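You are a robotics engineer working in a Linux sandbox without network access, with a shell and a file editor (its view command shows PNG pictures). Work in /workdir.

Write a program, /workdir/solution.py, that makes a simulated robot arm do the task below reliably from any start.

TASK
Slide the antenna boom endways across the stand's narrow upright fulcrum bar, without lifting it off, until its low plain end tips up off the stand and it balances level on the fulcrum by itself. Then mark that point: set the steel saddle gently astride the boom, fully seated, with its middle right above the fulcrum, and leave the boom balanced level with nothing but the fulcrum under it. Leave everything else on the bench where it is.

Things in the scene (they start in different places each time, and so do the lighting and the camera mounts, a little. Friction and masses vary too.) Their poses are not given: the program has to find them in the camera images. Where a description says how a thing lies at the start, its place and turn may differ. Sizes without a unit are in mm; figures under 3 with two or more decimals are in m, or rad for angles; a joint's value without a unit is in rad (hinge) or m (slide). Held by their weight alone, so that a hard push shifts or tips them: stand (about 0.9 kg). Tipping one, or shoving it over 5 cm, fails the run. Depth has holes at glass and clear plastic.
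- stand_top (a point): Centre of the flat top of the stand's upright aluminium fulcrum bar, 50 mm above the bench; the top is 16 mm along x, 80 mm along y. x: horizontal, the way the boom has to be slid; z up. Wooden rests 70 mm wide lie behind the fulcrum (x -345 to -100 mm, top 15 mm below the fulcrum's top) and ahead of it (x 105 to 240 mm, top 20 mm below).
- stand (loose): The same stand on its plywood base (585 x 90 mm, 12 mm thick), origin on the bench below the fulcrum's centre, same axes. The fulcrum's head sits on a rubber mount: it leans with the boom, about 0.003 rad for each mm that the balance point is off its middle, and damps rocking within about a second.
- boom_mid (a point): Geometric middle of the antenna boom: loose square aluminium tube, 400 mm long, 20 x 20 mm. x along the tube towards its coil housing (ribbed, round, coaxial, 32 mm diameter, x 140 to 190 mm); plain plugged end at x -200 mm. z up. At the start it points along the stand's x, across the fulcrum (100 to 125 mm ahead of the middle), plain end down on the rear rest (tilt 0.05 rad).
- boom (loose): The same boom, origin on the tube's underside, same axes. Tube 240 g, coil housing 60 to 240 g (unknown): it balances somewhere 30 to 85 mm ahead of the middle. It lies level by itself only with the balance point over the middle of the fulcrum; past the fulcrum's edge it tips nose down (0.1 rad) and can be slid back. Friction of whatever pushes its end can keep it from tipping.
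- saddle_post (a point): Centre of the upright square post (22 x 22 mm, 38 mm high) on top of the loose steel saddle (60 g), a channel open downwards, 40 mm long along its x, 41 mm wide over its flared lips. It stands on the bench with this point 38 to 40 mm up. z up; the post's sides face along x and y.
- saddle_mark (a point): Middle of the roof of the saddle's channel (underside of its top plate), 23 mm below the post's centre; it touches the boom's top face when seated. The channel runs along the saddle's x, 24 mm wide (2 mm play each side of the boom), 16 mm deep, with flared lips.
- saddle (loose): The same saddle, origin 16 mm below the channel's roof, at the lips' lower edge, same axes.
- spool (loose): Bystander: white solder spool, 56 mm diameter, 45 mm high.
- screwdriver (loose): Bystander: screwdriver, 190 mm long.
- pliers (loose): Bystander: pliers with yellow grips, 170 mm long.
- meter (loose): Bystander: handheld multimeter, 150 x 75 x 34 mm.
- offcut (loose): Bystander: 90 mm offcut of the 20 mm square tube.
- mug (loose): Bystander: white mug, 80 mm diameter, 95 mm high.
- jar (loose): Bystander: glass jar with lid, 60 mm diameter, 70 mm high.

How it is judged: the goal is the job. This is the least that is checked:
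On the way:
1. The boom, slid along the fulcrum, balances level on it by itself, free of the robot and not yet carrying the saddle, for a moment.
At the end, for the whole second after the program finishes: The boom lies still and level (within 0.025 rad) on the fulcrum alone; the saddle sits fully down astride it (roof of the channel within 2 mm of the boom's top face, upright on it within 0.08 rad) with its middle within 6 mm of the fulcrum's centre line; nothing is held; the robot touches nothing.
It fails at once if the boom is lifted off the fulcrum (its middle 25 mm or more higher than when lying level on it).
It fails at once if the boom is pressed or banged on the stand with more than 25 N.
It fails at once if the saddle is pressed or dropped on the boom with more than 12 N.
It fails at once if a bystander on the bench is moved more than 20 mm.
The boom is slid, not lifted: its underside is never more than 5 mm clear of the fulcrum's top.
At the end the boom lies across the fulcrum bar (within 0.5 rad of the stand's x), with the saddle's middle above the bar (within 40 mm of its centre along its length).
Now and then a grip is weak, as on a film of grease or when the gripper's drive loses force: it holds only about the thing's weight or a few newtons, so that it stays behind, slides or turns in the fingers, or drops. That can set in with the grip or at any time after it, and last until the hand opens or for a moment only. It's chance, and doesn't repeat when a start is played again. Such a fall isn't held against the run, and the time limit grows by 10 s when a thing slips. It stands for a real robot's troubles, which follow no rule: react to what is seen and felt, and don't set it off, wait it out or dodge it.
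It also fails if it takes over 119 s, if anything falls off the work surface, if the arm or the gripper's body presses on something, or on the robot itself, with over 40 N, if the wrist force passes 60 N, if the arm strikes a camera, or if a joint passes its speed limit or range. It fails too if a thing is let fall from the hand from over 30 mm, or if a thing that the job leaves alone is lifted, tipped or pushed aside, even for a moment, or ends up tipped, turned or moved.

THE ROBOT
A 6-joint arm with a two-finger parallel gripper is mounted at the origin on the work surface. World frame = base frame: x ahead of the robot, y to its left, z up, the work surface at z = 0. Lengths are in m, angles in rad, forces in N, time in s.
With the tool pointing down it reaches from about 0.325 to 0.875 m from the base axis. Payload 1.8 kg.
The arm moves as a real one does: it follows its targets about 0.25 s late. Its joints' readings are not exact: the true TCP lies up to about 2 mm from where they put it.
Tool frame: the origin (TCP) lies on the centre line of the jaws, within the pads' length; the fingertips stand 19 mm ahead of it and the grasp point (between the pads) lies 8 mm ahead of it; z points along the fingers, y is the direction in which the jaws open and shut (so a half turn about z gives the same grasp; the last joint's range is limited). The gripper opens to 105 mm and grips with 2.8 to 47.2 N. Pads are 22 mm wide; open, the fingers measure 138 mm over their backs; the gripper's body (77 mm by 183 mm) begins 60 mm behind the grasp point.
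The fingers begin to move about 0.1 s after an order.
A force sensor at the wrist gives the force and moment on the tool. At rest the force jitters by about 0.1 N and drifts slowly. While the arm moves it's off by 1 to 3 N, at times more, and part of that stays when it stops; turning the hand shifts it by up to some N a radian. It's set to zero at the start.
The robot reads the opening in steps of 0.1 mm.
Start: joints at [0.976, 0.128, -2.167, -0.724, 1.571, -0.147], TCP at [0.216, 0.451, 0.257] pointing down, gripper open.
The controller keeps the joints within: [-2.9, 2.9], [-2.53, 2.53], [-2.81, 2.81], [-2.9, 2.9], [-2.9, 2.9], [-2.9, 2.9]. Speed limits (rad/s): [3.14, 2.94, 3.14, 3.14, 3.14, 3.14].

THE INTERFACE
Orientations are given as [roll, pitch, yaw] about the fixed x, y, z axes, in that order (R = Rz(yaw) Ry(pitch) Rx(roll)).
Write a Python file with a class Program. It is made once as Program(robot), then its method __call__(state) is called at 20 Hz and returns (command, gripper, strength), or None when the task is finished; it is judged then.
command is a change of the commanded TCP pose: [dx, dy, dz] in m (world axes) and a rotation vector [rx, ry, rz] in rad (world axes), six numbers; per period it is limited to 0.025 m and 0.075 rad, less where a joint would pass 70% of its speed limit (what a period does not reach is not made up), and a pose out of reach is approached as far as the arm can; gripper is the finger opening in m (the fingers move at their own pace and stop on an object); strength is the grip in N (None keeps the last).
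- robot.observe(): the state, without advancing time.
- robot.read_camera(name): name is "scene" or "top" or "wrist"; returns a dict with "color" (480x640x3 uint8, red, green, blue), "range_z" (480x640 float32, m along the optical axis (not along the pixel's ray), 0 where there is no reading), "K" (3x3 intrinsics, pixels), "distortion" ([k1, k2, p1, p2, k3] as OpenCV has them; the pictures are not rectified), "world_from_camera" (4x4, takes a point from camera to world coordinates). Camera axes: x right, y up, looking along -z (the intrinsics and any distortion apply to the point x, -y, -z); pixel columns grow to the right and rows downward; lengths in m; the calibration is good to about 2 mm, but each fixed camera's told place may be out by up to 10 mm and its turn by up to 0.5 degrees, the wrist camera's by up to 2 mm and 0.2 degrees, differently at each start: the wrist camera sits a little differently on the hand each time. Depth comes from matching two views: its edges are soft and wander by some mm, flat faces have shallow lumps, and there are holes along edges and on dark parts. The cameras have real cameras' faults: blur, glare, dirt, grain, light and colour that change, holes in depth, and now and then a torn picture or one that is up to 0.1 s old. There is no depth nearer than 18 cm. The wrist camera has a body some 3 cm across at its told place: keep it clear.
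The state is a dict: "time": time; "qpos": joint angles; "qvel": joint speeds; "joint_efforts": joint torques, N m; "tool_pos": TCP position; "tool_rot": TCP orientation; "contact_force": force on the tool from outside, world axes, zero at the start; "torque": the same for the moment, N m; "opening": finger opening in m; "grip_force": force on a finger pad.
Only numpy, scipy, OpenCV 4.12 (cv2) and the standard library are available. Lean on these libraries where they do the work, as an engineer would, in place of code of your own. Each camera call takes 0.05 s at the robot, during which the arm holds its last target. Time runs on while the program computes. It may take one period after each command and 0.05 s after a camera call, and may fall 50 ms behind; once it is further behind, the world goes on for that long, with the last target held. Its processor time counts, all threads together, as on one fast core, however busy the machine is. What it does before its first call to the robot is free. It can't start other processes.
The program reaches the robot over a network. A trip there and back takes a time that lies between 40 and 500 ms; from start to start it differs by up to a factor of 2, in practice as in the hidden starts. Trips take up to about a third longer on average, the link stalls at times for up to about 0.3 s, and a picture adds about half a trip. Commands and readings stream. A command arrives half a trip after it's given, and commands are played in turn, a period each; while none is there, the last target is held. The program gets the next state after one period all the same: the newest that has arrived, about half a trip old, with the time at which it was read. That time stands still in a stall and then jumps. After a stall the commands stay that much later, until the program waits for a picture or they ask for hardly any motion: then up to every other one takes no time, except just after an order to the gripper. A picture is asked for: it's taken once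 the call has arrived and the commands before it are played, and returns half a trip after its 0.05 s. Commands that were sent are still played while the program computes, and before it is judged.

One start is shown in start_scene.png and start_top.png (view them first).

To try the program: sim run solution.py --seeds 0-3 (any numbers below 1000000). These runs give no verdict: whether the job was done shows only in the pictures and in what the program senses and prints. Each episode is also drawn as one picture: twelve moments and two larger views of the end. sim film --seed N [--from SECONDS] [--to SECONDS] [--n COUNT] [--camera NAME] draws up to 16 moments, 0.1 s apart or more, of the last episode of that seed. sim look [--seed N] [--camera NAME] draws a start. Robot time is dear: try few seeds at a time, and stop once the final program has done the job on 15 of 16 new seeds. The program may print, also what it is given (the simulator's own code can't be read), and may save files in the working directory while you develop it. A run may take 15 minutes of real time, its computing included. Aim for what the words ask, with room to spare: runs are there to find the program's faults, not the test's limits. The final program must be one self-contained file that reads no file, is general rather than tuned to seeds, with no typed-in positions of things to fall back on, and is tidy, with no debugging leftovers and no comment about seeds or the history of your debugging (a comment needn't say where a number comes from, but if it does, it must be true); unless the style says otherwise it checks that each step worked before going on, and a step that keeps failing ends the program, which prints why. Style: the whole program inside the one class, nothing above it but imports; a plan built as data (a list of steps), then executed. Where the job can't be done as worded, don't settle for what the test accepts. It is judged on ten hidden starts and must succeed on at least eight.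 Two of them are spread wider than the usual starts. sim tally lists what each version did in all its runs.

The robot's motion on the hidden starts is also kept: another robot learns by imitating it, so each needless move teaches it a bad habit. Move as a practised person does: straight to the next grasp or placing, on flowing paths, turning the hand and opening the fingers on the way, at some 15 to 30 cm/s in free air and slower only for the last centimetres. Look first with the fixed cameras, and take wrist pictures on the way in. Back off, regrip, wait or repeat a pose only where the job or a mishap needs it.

View /workdir/start_scene.png

View /workdir/start_top.png

```bash
cd /workdir; ls -la; sim --help; sim run --help; sim film --help; sim look --help; nproc; python3 -c "import cv2,scipy,numpy;print(cv2.__version__,scipy.__version__,numpy.__version__)"; python3 -c "import matplotlib"
```

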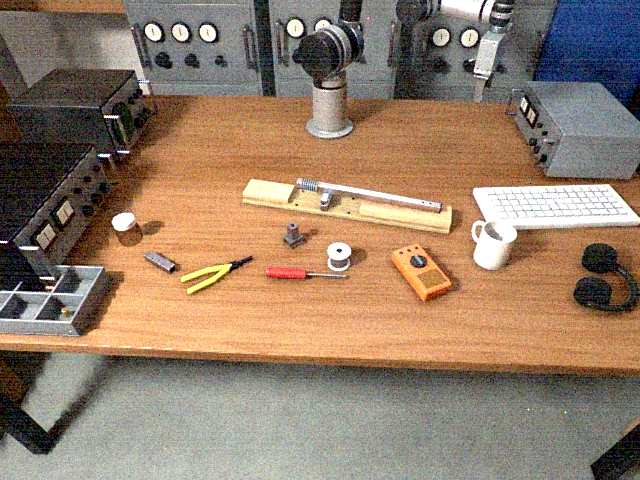

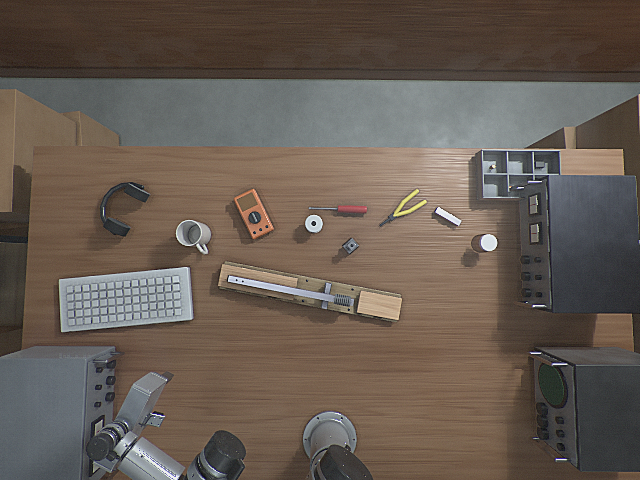

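```text
total 1192
drwxr-xr-x  3 agent agent   4096 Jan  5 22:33 .
drwxr-xr-x 23 root  root    4096 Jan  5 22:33 ..
drwxr-xr-x  2 agent agent   4096 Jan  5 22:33 pics
-rw-r--r--  1 agent agent 695143 Jan  1  1970 start_scene.png
-rw-r--r--  1 agent agent 509059 Jan  1  1970 start_top.png
usage: sim [-h] {run,look,film,tally} ...

positional arguments:
  {run,look,film,tally}

options:
  -h, --help            show this help message and exit
usage: sim run [-h] [--seeds SEEDS] [--film] program

positional arguments:
  program

options:
  -h, --help     show this help message and exit
  --seeds SEEDS
  --film
usage: sim film [-h] [--seed SEED] [--from START] [--to STOP] [--n N]
                [--camera CAMERA]

options:
  -h, --help       show this help message and exit
  --seed SEED
  --from START
  --to STOP
  --n N
  --camera CAMERA
usage: sim look [-h] [--seed SEED] [--camera CAMERA]

options:
  -h, --help       show this help message and exit
  --seed SEED
  --camera CAMERA
4
4.12.0 1.16.1 2.3.5
Traceback (most recent call last):
  File "<string>", line 1, in <module>
    import matplotlib
ModuleNotFoundError: No module named 'matplotlib'
```

```bash
cd /workdir; for s in 1 2 3 4 5 6; do sim look --seed $s --camera top; done; sim look --seed 1 --camera wrist; ls pics; sim tally
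```

```text
picture: /workdir/pics/look_1.png
picture: /workdir/pics/look_2.png
picture: /workdir/pics/look_3.png
picture: /workdir/pics/look_4.png
picture: /workdir/pics/look_5.png
picture: /workdir/pics/look_6.png
picture: /workdir/pics/look_7.png
look_1.png
look_2.png
look_3.png
look_4.png
look_5.png
look_6.png
look_7.png
no runs yet
```

```bash
cd /workdir; python3 -c "
import cv2,numpy as np
im=[cv2.imread(f'pics/look_{i}.png') for i in range(1,8)]
print([i.shape for i in im])
cv2.imwrite('m.png',np.vstack([np.hstack(im[0:3]),np.hstack(im[3:6])]))"
```

View /workdir/m.png

View /workdir/pics/look_7.png

```text
[(480, 640, 3), (480, 640, 3), (480, 640, 3), (480, 640, 3), (480, 640, 3), (480, 640, 3), (480, 640, 3)]
```

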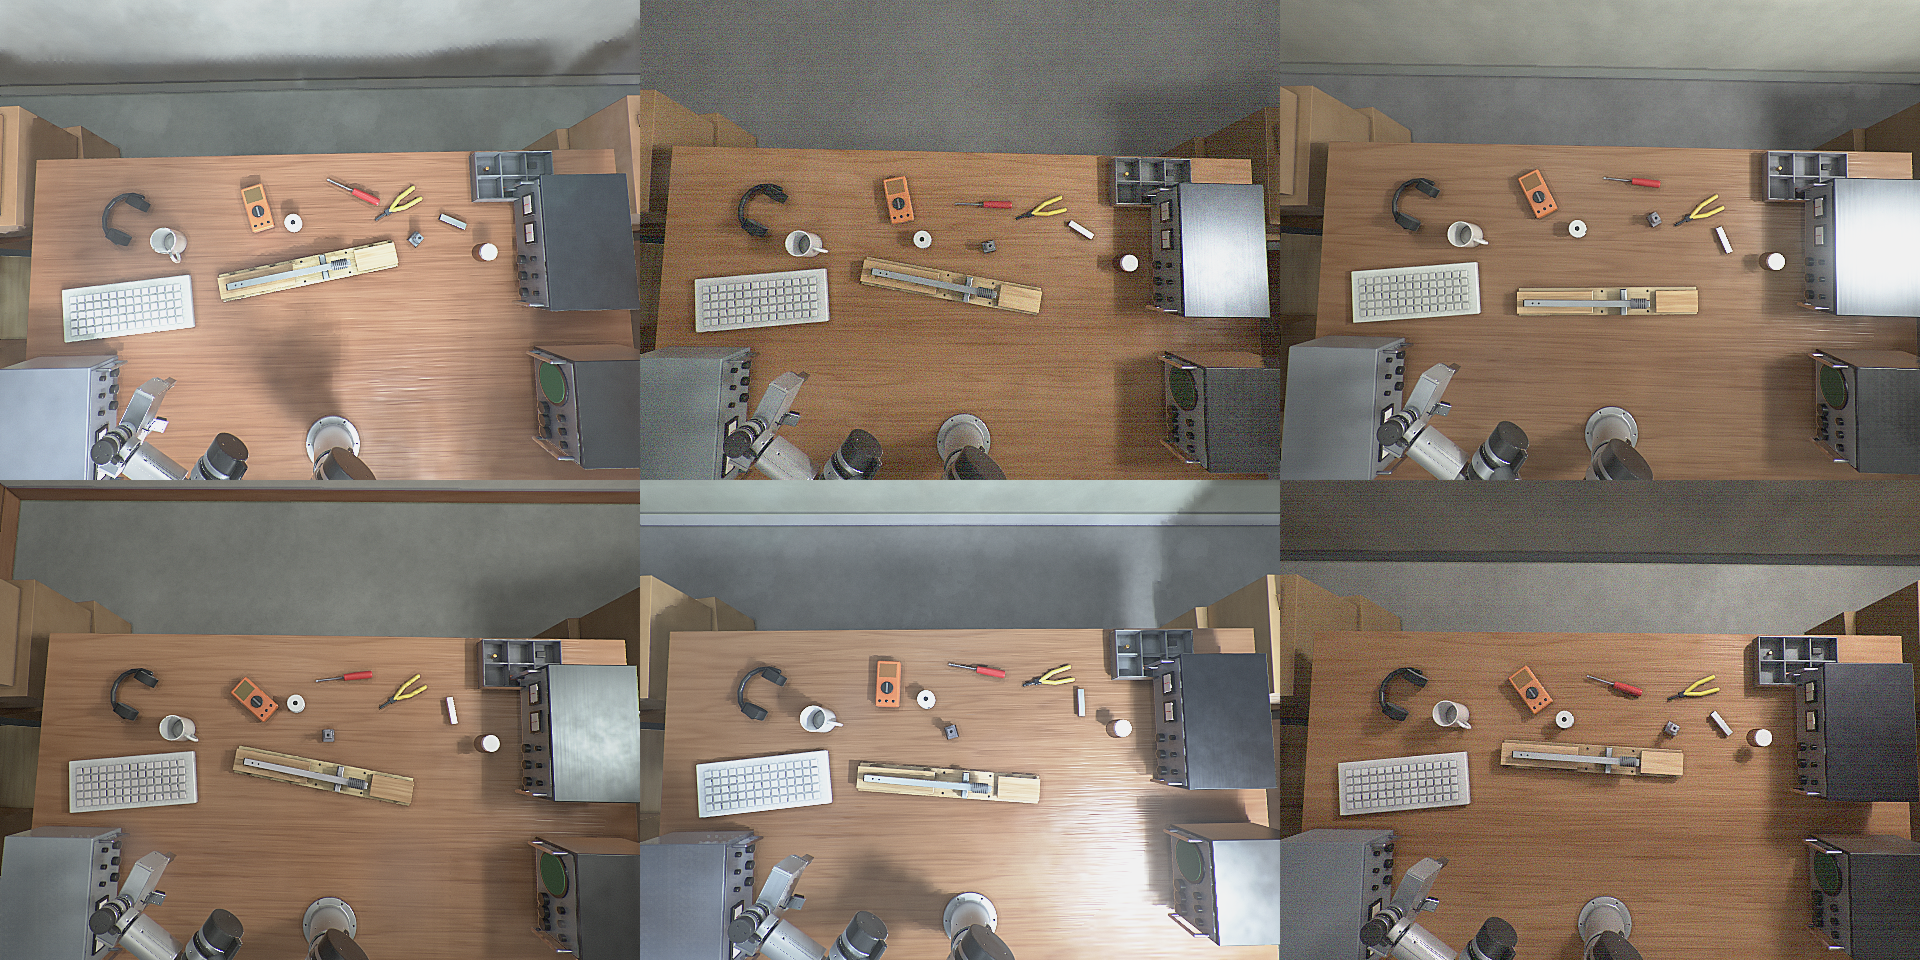

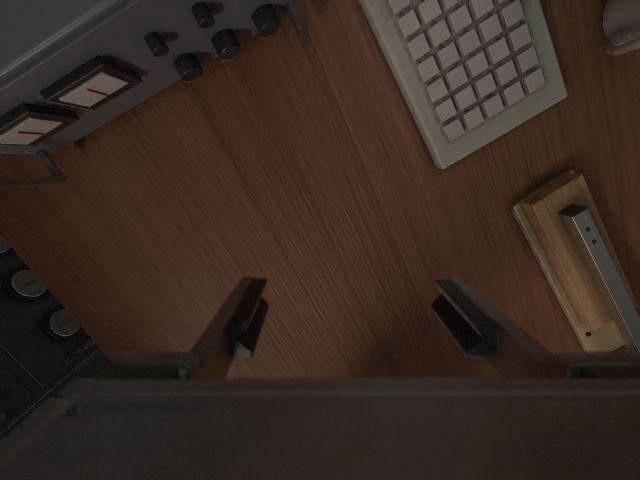

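```bash
cd /workdir; mkdir -p dev data; cat > dev/probe0.py <<'E'
import numpy as np, pickle, time, os
class Program:
    def __init__(s, robot): s.r=robot
    def __call__(s, st):
        d={'st':st,'pics':[]}
        for n in ['top','scene','wrist','top','scene']:
            d['pics'].append((n,s.r.read_camera(n))); print(n,s.r.observe()['time'])
        k=len([f for f in os.listdir('/workdir/data') if f.startswith('p0_')])
        pickle.dump(d,open(f'/workdir/data/p0_{k}.pkl','wb'))
        print(st)
        return None
E
sim run dev/probe0.py --seeds 0-2; ls data
```

```text
seed 0: ran (3.01 s)
  peaks (forces smoothed over 0.04 s; joint_speed as a share of its limit): {'wrist_N': 0.02, 'joint_speed': 0.0}
  printed:
    top 0.2417
    scene 0.5917
    wrist 0.9333
    top 1.275
    scene 1.6083
    {'time': 0.0, 'qpos': array([ 0.97627653,  0.12878902, -2.16784811, -0.72373198,  1.57080301,
           -0.14676034]), 'qvel': array([ 6.69287567e-04, -2.71530183e-04, -9.11113267e-04, -2.89790405e-04,
           -9.62252047e-04, -6.10696670e-05]), 'joint_efforts': array([ 5.56316139e-03, -2.53682299e+01,  1.26756724e+01, -3.29472847e+00,
           -7.14150122e-03,  3.37749171e-03]), 'tool_pos': array([0.21619829, 0.45027464, 0.25660919]), 'tool_rot': array([-3.14127766e+00,  2.08517852e-03,  1.12303719e+00]), 'contact_force': array([0., 0., 0.]), 'torque': array([-3.43765761e-05, -4.83689408e-04,  2.92588753e-04]), 'grip_force': 0.0, 'opening': 0.10536000000000001}
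seed 1: ran (2.92 s)
  peaks (forces smoothed over 0.04 s; joint_speed as a share of its limit): {'wrist_N': 0.02, 'joint_speed': 0.0}
  printed:
    top 0.225
    scene 0.55
    wrist 0.875
    top 1.2
    scene 1.525
    {'time': 0.0, 'qpos': array([ 0.9763047 ,  0.12881484, -2.16788739, -0.72376002,  1.57081097,
           -0.14668582]), 'qvel': array([-8.58084512e-05,  2.60759847e-04, -7.50064304e-04,  1.19216299e-04,
            1.13894447e-03,  8.91688102e-04]), 'joint_efforts': array([ 7.42044908e-03, -2.53794609e+01,  1.26799114e+01, -3.29345654e+00,
            2.32282352e-03,  7.92733860e-03]), 'tool_pos': array([0.21617808, 0.45027239, 0.25658471]), 'tool_rot': array([-3.14126452e+00,  2.12070489e-03,  1.12299086e+00]), 'contact_force': array([0., 0., 0.]), 'torque': array([0.00560624, 0.00373727, 0.00211249]), 'grip_force': 0.0, 'opening': 0.10536000000000001}
seed 2: ran (2.78 s)
  peaks (forces smoothed over 0.04 s; joint_speed as a share of its limit): {'wrist_N': 0.02, 'joint_speed': 0.0}
  printed:
    top 0.2083
    scene 0.5083
    wrist 0.8
    top 1.1
    scene 1.3917
    {'time': 0.0, 'qpos': array([ 0.97634262,  0.1288158 , -2.16786928, -0.7237346 ,  1.57078032,
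           -0.14666322]), 'qvel': array([-0.00022198, -0.00042099,  0.00087675,  0.00055863,  0.00060985,
           -0.00086397]), 'joint_efforts': array([ 5.59392930e-03, -2.53870105e+01,  1.26753377e+01, -3.29489921e+00,
           -6.36435320e-03, -6.21784603e-03]), 'tool_pos': array([0.21616736, 0.45027919, 0.2565871 ]), 'tool_rot': array([-3.14129369e+00,  2.13336292e-03,  1.12300618e+00]), 'contact_force': array([0., 0., 0.]), 'torque': array([-8.60620722e-05,  8.14463503e-04,  6.14181595e-04]), 'grip_force': 0.0, 'opening': 0.10536000000000001}
3 run
p0_0.pkl
p0_1.pkl
p0_2.pkl
```

```bash
cd /workdir; cat > dev/u.py <<'E'
import numpy as np, cv2, pickle
from scipy.spatial.transform import Rotation as Rot
np.set_printoptions(precision=4,suppress=True,linewidth=160)
def cloud(p):
    v,u=np.mgrid[:480,:640]
    n=cv2.undistortPoints(np.stack([u,v],-1).reshape(-1,1,2).astype(np.float32),np.array(p['K']),np.array(p['distortion'])).reshape(480,640,2)
    z=p['range_z']; T=np.array(p['world_from_camera'])
    P=np.stack([n[...,0]*z,-n[...,1]*z,-z],-1)@T[:3,:3].T+T[:3,3]
    P[z==0]=np.nan
    return P
def hm(z,lo=-0.01,hi=0.09):
    im=cv2.applyColorMap(np.clip((np.nan_to_num(z)-lo)/(hi-lo)*255,0,255).astype(np.uint8),cv2.COLORMAP_TURBO); im[np.isnan(z)]=0
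    return im
E
cat > dev/a0.py <<'E'
from u import *
rows=[]
for k in range(3):
    d=pickle.load(open(f'data/p0_{k}.pkl','rb'))
    r=[]
    for n,p in d['pics'][:3]:
        if k==0 or n=='wrist': print(n,p['K'],p['distortion'],p['world_from_camera'],sep='\n')
        if n=='wrist':
            T=np.eye(4);T[:3,:3]=Rot.from_euler('xyz',d['st']['tool_rot']).as_matrix();T[:3,3]=d['st']['tool_pos']
            print('tool_from_cam',np.linalg.inv(T)@p['world_from_camera'])
        im=hm(cloud(p)[...,2])
        if n!='wrist': im=cv2.resize(im[130:370,180:500],None,fx=2,fy=2,interpolation=0)
        r.append(im)
    rows.append(np.hstack(r))
cv2.imwrite('m.png',np.vstack(rows))
E
python3 dev/a0.py
```

View /workdir/m.png

```text
top
[[366.35   0.   321.98]
 [  0.   366.46 233.03]
 [  0.     0.     1.  ]]
[-0.0326  0.0369 -0.0002 -0.0002 -0.0128]
[[ 0.0139  0.9958 -0.0902  0.5674]
 [-0.9996  0.0161  0.0236  0.0445]
 [ 0.025   0.0898  0.9956  1.2288]
 [ 0.      0.      0.      1.    ]]
scene
[[431.4      0.     329.1467]
 [  0.     430.9333 240.1   ]
 [  0.       0.       1.    ]]
[-0.0546  0.0641  0.0003 -0.     -0.0207]
[[-0.0289 -0.6731  0.7389  1.4504]
 [ 0.9995 -0.0095  0.0305  0.0507]
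 [-0.0135  0.7394  0.6731  0.7615]
 [ 0.      0.      0.      1.    ]]
wrist
[[268.5133   0.     319.5   ]
 [  0.     268.5133 239.5   ]
 [  0.       0.       1.    ]]
[0. 0. 0. 0. 0.]
[[ 0.9014  0.4118  0.1337  0.2343]
 [-0.433   0.8594  0.2718  0.5348]
 [-0.003  -0.3029  0.953   0.3911]
 [ 0.      0.      0.      1.    ]]
tool_from_cam [[-0.      0.9537  0.3009  0.0837]
 [ 1.     -0.0008  0.0025 -0.0202]
 [ 0.0027  0.3009 -0.9537 -0.1347]
 [ 0.      0.      0.      1.    ]]
wrist
[[268.5133   0.     319.5   ]
 [  0.     268.5133 239.5   ]
 [  0.       0.       1.    ]]
[0. 0. 0. 0. 0.]
[[ 0.9014  0.4118  0.1337  0.2343]
 [-0.433   0.8594  0.2718  0.5348]
 [-0.003  -0.3029  0.953   0.3911]
 [ 0.      0.      0.      1.    ]]
tool_from_cam [[ 0.      0.9537  0.3009  0.0837]
 [ 1.     -0.0008  0.0025 -0.0203]
 [ 0.0026  0.3009 -0.9537 -0.1347]
 [ 0.      0.      0.      1.    ]]
wrist
[[268.5133   0.     319.5   ]
 [  0.     268.5133 239.5   ]
 [  0.       0.       1.    ]]
[0. 0. 0. 0. 0.]
[[ 0.9014  0.4118  0.1337  0.2343]
 [-0.433   0.8594  0.2718  0.5348]
 [-0.003  -0.3029  0.953   0.3911]
 [ 0.      0.      0.      1.    ]]
tool_from_cam [[-0.      0.9536  0.3009  0.0837]
 [ 1.     -0.0008  0.0025 -0.0203]
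 [ 0.0026  0.3009 -0.9536 -0.1347]
 [ 0.      0.      0.      1.    ]]
```

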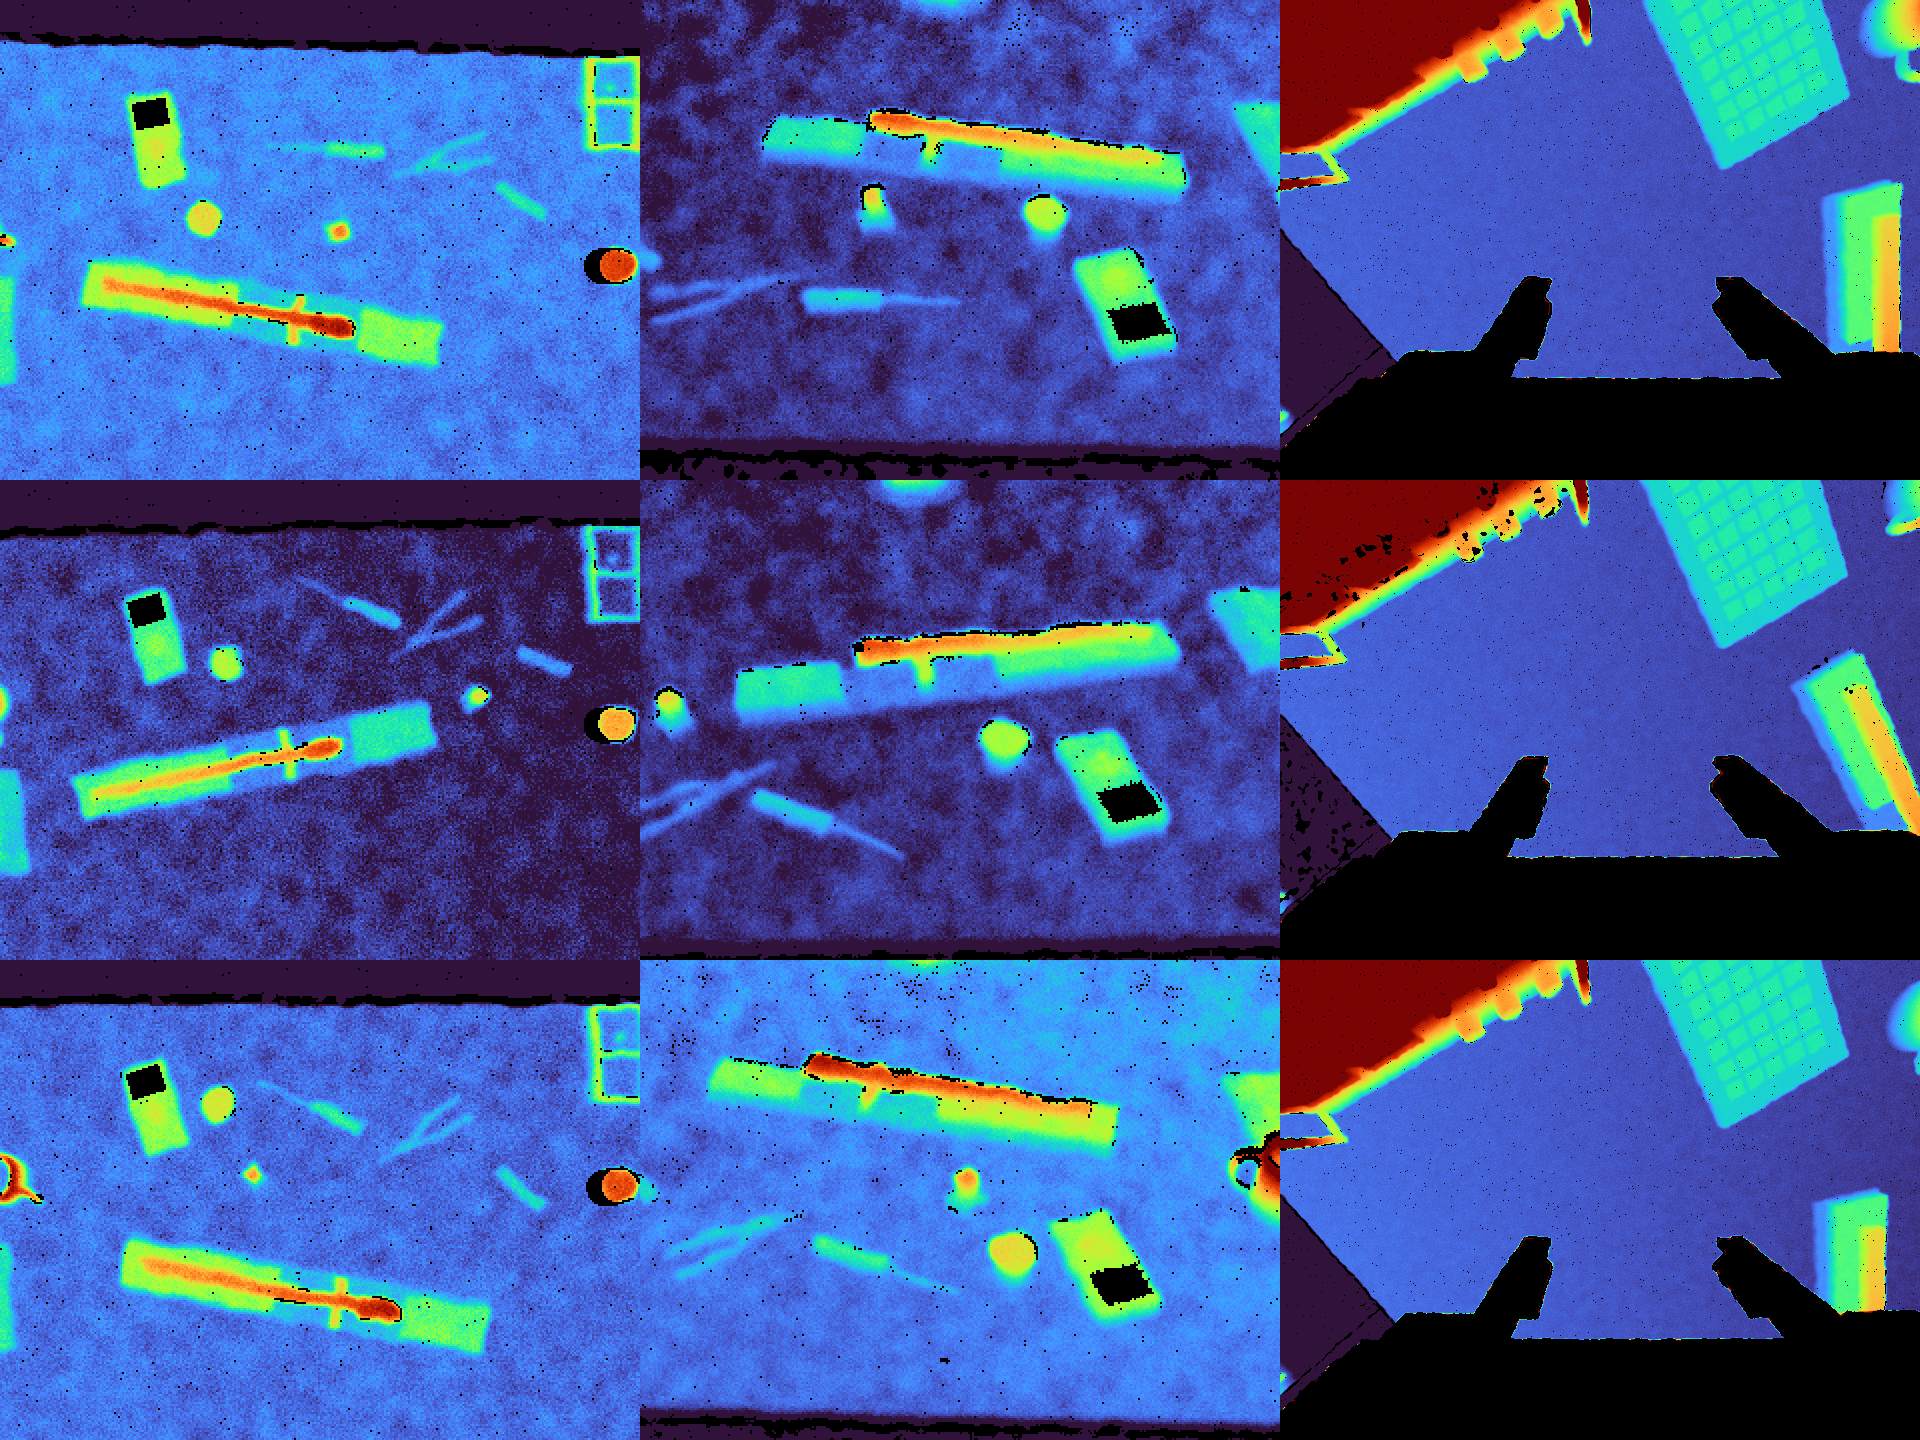

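```bash
cd /workdir; cat > dev/a1.py <<'E'
from u import *
import time
from scipy import ndimage
def level(P):
    Q=P[np.abs(P[:,2])<0.03][::7]
    keep=np.ones(len(Q),bool)
    A=np.c_[Q[:,:2],np.ones(len(Q))]
    for tol in (0.012,0.007,0.005,0.004):
        c=np.linalg.lstsq(A[keep],Q[keep,2],rcond=None)[0]
        keep=np.abs(A@c-Q[:,2])<tol
    return c
rows=[]
for k in range(3):
    d=pickle.load(open(f'data/p0_{k}.pkl','rb'))
    p=d['pics'][0][1]
    P=cloud(p).reshape(-1,3); P=P[~np.isnan(P[:,0])]
    P=P[(P[:,0]>0.15)&(P[:,0]<0.95)&(abs(P[:,1])<0.7)]
    c=level(P); print(c)
    P[:,2]-=P[:,:2]@c[:2]+c[2]
    ij=((P[:,:2]-[0.15,-0.7])/0.004).astype(int); n=np.zeros((200,350)); s=n.copy()
    np.add.at(n,tuple(ij.T),1); np.add.at(s,tuple(ij.T),P[:,2])
    H=s/np.maximum(n,1); idx=ndimage.distance_transform_edt(n==0,return_distances=False,return_indices=True); H=H[tuple(idx)]
    rows.append(cv2.resize(hm(H),None,fx=3,fy=3,interpolation=0)[120:])
    lab,m=ndimage.label(H>0.042)
    for i in range(1,m+1):
        q=np.argwhere(lab==i)*0.004+[0.152,-0.698]
        if len(q)>8:
            r=cv2.minAreaRect(q.astype(np.float32)); print(np.array(r[0]),np.array(r[1]),round(r[2]),H[lab==i].max())
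    W=cloud(d['pics'][2][1]).reshape(-1,3); W=W[~np.isnan(W[:,0])]; c=level(W); r=W[:,2]-W[:,:2]@c[:2]-c[2]; print('wrist',c,c@[.23,.45,1],r[abs(r)<.004].std())
cv2.imwrite('m.png',np.vstack(rows))
E
python3 dev/a1.py
```

View /workdir/m.png

```text
[0.0038 0.0012 0.0043]
[ 0.226 -0.654] [0.088 0.148] 90 0.2125623619094995
[0.193  0.2409] [0.0779 0.1176] 2 0.4945021835231063
[0.234 0.406] [0.192 0.164] 90 0.49566191067714005
[0.1918 0.5682] [0.0737 0.1474] 39 0.4369363160975622
[0.228 0.674] [0.048 0.152] 90 0.1611665058397183
[ 0.634 -0.64 ] [0.116 0.436] 90 0.1735859938612512
[0.5028 0.1074] [0.4053 0.0728] 85 0.08191203693207794
[ 0.5887 -0.5242] [0.0559 0.0638] 9 0.07291841363637162
[0.636 0.522] [0.128 0.08 ] 90 0.08586518894288515
[ 0.6356 -0.0732] [0.0215 0.0233] 27 0.06057021938963035
[0.6565 0.1431] [0.0418 0.0329] 31 0.048714400827629525
[0.682 0.682] [0.032 0.036] 90 0.07610112252614332
[0.7921 0.6337] [0.0719 0.0362] 60 0.07424586534649198
wrist [-0.0047  0.002  -0.0008] -0.0009427136508434552 0.0008699261528138091
[-0.0015  0.0072 -0.0047]
[ 0.22 -0.65] [0.096 0.136] 90 0.2117446941192804
[0.184 0.246] [0.112 0.064] 90 0.49390686451045474
[0.2001 0.4235] [0.1874 0.1238] 31 0.49696138587652866
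[0.166 0.62 ] [0.06  0.028] 90 0.05092494624052071
[0.212 0.682] [0.032 0.12 ] 90 0.1378665679427573
[ 0.622 -0.636] [0.124 0.444] 90 0.17297059010003538
[0.542  0.1492] [0.0693 0.4105] 6 0.08201468275402453
[ 0.594 -0.498] [0.052 0.064] 0 0.0752383167352557
[0.6439 0.5434] [0.117  0.0849] 66 0.0827890325202315
[ 0.642 -0.282] [0.0198 0.0255] 45 0.05939046622390824
[0.658 0.686] [0.024 0.036] 90 0.07515536151593229
[0.704 0.13 ] [0.04 0.04] 90 0.05106851627486044
[0.7774 0.6444] [0.07   0.0316] 59 0.07278034405482757
wrist [-0.0072  0.0023 -0.0007] -0.00136184248227369 0.0008683103530007688
[-0.0017  0.0018  0.0042]
[ 0.224 -0.656] [0.084 0.144] 90 0.21157749266689072
[0.162 0.48 ] [0.02 0.06] 0 0.4167930545870609
[0.228 0.678] [0.152 0.04 ] 0 0.16093241546795206
[0.222  0.3845] [0.1921 0.1255] 58 0.49707934404208226
[0.174 0.442] [0.008 0.012] 90 0.3391101806883604
[0.203 0.237] [0.0581 0.1086] 2 0.49085181453236726
[0.196 0.546] [0.04  0.024] 90 0.3573319104287875
[0.206 0.584] [0.012 0.036] 90 0.042866461105464056
[ 0.632 -0.64 ] [0.44  0.116] 0 0.17464565799067724
[0.4729 0.041 ] [0.4134 0.0696] 82 0.08555879515731876
[ 0.6376 -0.5166] [0.0543 0.0699] 14 0.07581792663418936
[0.658 0.468] [0.116 0.076] 90 0.08539383374922029
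[0.66  0.064] [0.0141 0.0141] 45 0.058784140570363665
[0.684 0.678] [0.04 0.04] 0 0.07403550262282409
[0.758 0.222] [0.016 0.02 ] 90 0.04590843811633095
[0.772 0.122] [0.04 0.04] 90 0.0482162803541581
[0.7943 0.6338] [0.0712 0.0344] 53 0.0742088262766154
wrist [-0.009   0.0032 -0.0002] -0.000829042360596094 0.000868772173659722
```

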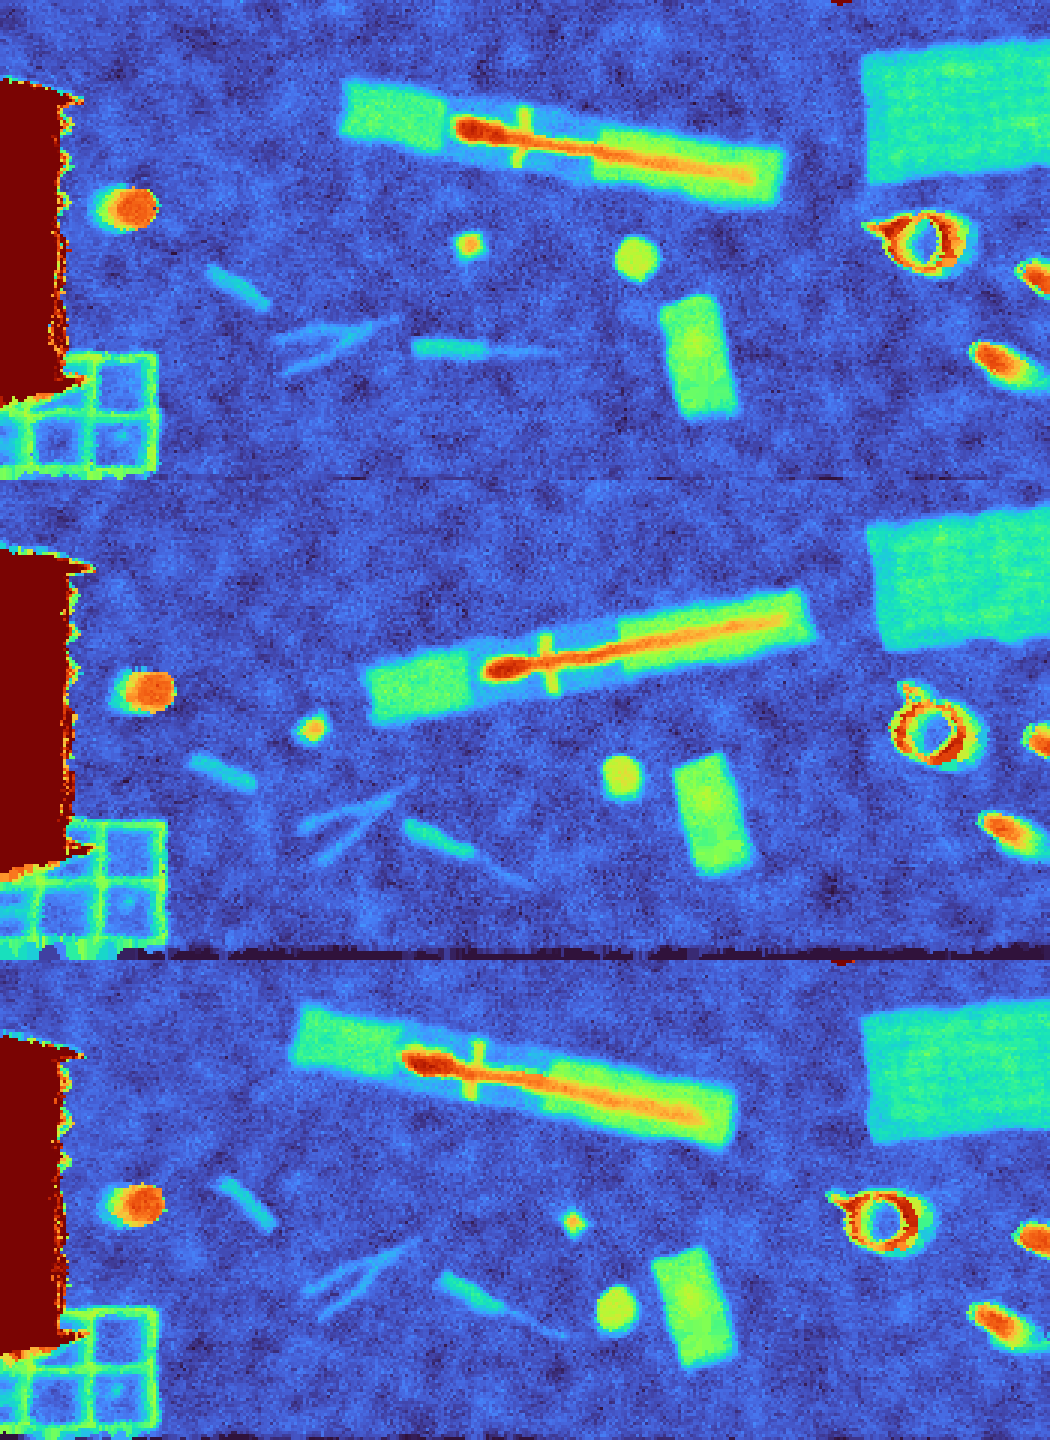

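```bash
cd /workdir; cat > dev/probe1.py <<'E'
import numpy as np, pickle, time, os, cv2
from scipy import ndimage
from scipy.spatial.transform import Rotation as Rot
class Program:
    def __init__(s, robot):
        s.r=robot; s.g=None; s.log={'pics':[],'st':[]}; s.grip=0.105
    def cloud(s,p):
        v,u=np.mgrid[:480,:640]
        n=cv2.undistortPoints(np.stack([u,v],-1).reshape(-1,1,2).astype(np.float32),np.array(p['K']),np.array(p['distortion'])).reshape(480,640,2)
        z=p['range_z']; T=np.array(p['world_from_camera'])
        return (np.stack([n[...,0]*z,-n[...,1]*z,-z],-1)@T[:3,:3].T+T[:3,3])[z>0]
    def pic(s,n,tag):
        p=s.r.read_camera(n); s.log['pics'].append((tag,p,s.r.observe())); return p
    def move(s,p,R,T,wait=8):
        n=int(T*20); dp=p-s.p; dr=(R*s.R.inv()).as_rotvec()
        u=(1-np.cos(np.linspace(0,np.pi,n+1)))/2
        for d in np.diff(u): yield np.r_[dp*d,dr*d]
        s.p,s.R=p,R
        for _ in range(wait): yield np.zeros(6)
        print('err',(s.st['tool_pos']-p).round(4))
    def run(s):
        s.p=s.st['tool_pos'].copy(); s.R=Rot.from_euler('xyz',s.st['tool_rot'])
        P=s.cloud(s.pic('top','top')); P=P[(P[:,0]>0.15)&(P[:,0]<0.95)&(abs(P[:,1])<0.7)]
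        P[:,2]-=np.median(P[abs(P[:,2])<0.02,2])
        ij=((P[:,:2]-[0.15,-0.7])/0.004).astype(int); n=np.zeros((200,350)); t=n.copy()
        np.add.at(n,tuple(ij.T),1); np.add.at(t,tuple(ij.T),P[:,2]); H=t/np.maximum(n,1)
        H=H[tuple(ndimage.distance_transform_edt(n==0,return_distances=False,return_indices=True))]
        lab,m=ndimage.label(H>0.042)
        for i in range(1,m+1):
            q=np.argwhere(lab==i)*0.004+[0.152,-0.698]; h=H[lab==i]
            if len(q)<8: continue
            r=cv2.minAreaRect(q.astype(np.float32))
            if max(r[1])>0.35 and h.max()<0.1:
                c=q.mean(0); ax=np.linalg.svd(q-c,full_matrices=False)[2][0]
                if (q[h.argmax()]-c)@ax<0: ax=-ax
                nose=c+ax*((q-c)@ax).max()
            if max(r[1])<0.03 and 0.052<h.max()<0.068: sad=q.mean(0)
        X=np.r_[ax,0];Z=np.array([0,0,1.]);Y=np.cross(Z,X)
        tail=np.r_[nose,0]-0.4*X; ful=tail+0.312*X
        s.log['geo']=dict(X=X,tail=tail,sad=sad)
        R0=Rot.from_matrix(np.c_[Y,X,-Z]); R1=Rot.from_rotvec(-0.4*Y)*R0
        s.grip=0
        yield from s.move(tail-0.03*X+0.11*Z,R1,2.0,0); s.pic('wrist','in0'); s.pic('wrist','in1')
        yield from s.move(tail-0.04*X+0.062*Z,R1,0.8); s.pic('wrist','push');s.pic('wrist','push')
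        s.grip=0.06
        yield from s.move(tail-0.04*X+0.14*Z,R1,0.6,0)
        yield from s.move(np.r_[sad,0.12],R0,2.2); s.pic('wrist','sad');s.pic('wrist','sad')
        yield from s.move(np.r_[sad,0.09],R0,0.6); s.pic('wrist','sad2')
        yield from s.move(ful+0.135*Z,R0,1.2); s.pic('wrist','ful');s.pic('wrist','ful')
    def __call__(s, st):
        s.st=st
        if s.g is None: s.g=s.run()
        c=next(s.g,None)
        if c is None:
            k=len([f for f in os.listdir('/workdir/data') if f.startswith('p1_')])
            pickle.dump(s.log,open(f'/workdir/data/p1_{k}.pkl','wb')); return None
        s.log['st'].append((st,c))
        return c,s.grip,10
E
sim run dev/probe1.py --seeds 0-1
cat > dev/a2.py <<'E'
from u import *
import sys
d=pickle.load(open(f'data/p1_{sys.argv[1]}.pkl','rb'))
r=[]
for i in (2,3,5,7,8):
    t,p,st=d['pics'][i]
    r.append(np.vstack([p['color'][...,::-1],hm(cloud(p)[...,2])]))
cv2.imwrite('m.png',np.hstack(r[:2]));cv2.imwrite('m2.png',np.hstack(r[2:]))
E
python3 dev/a2.py 0
```

View /workdir/m.png

View /workdir/m2.png

```text
seed 0: ran (13.82 s, 0.08 s of it while the program computed)
  peaks (forces smoothed over 0.04 s; joint_speed as a share of its limit): {'wrist_N': 1.07, 'joint_speed': 0.26}
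  printed:
    err [-0.0381  0.0224  0.0169]
    err [ 0.0002 -0.0011  0.0023]
    err [-0.0011 -0.0002 -0.0657]
    err [-0.0007  0.0017  0.001 ]
    err [0.0021 0.0004 0.0036]
    err [ 0.0048  0.0035 -0.0018]
seed 1: ran (13.58 s, 0.07 s of it while the program computed)
  peaks (forces smoothed over 0.04 s; joint_speed as a share of its limit): {'wrist_N': 1.31, 'joint_speed': 0.3}
  printed:
    err [-0.0297  0.0104  0.0176]
    err [ 0.0005 -0.0008  0.0021]
    err [-0.0009 -0.0005 -0.0633]
    err [-0.0004  0.0067  0.0037]
    err [ 0.0017 -0.0004  0.0035]
    err [ 0.002  -0.0087 -0.0022]
seed 0 drawn, picture: /workdir/pics/film_5_0.png
seed 1 drawn, picture: /workdir/pics/film_5_1.png
2 run
```

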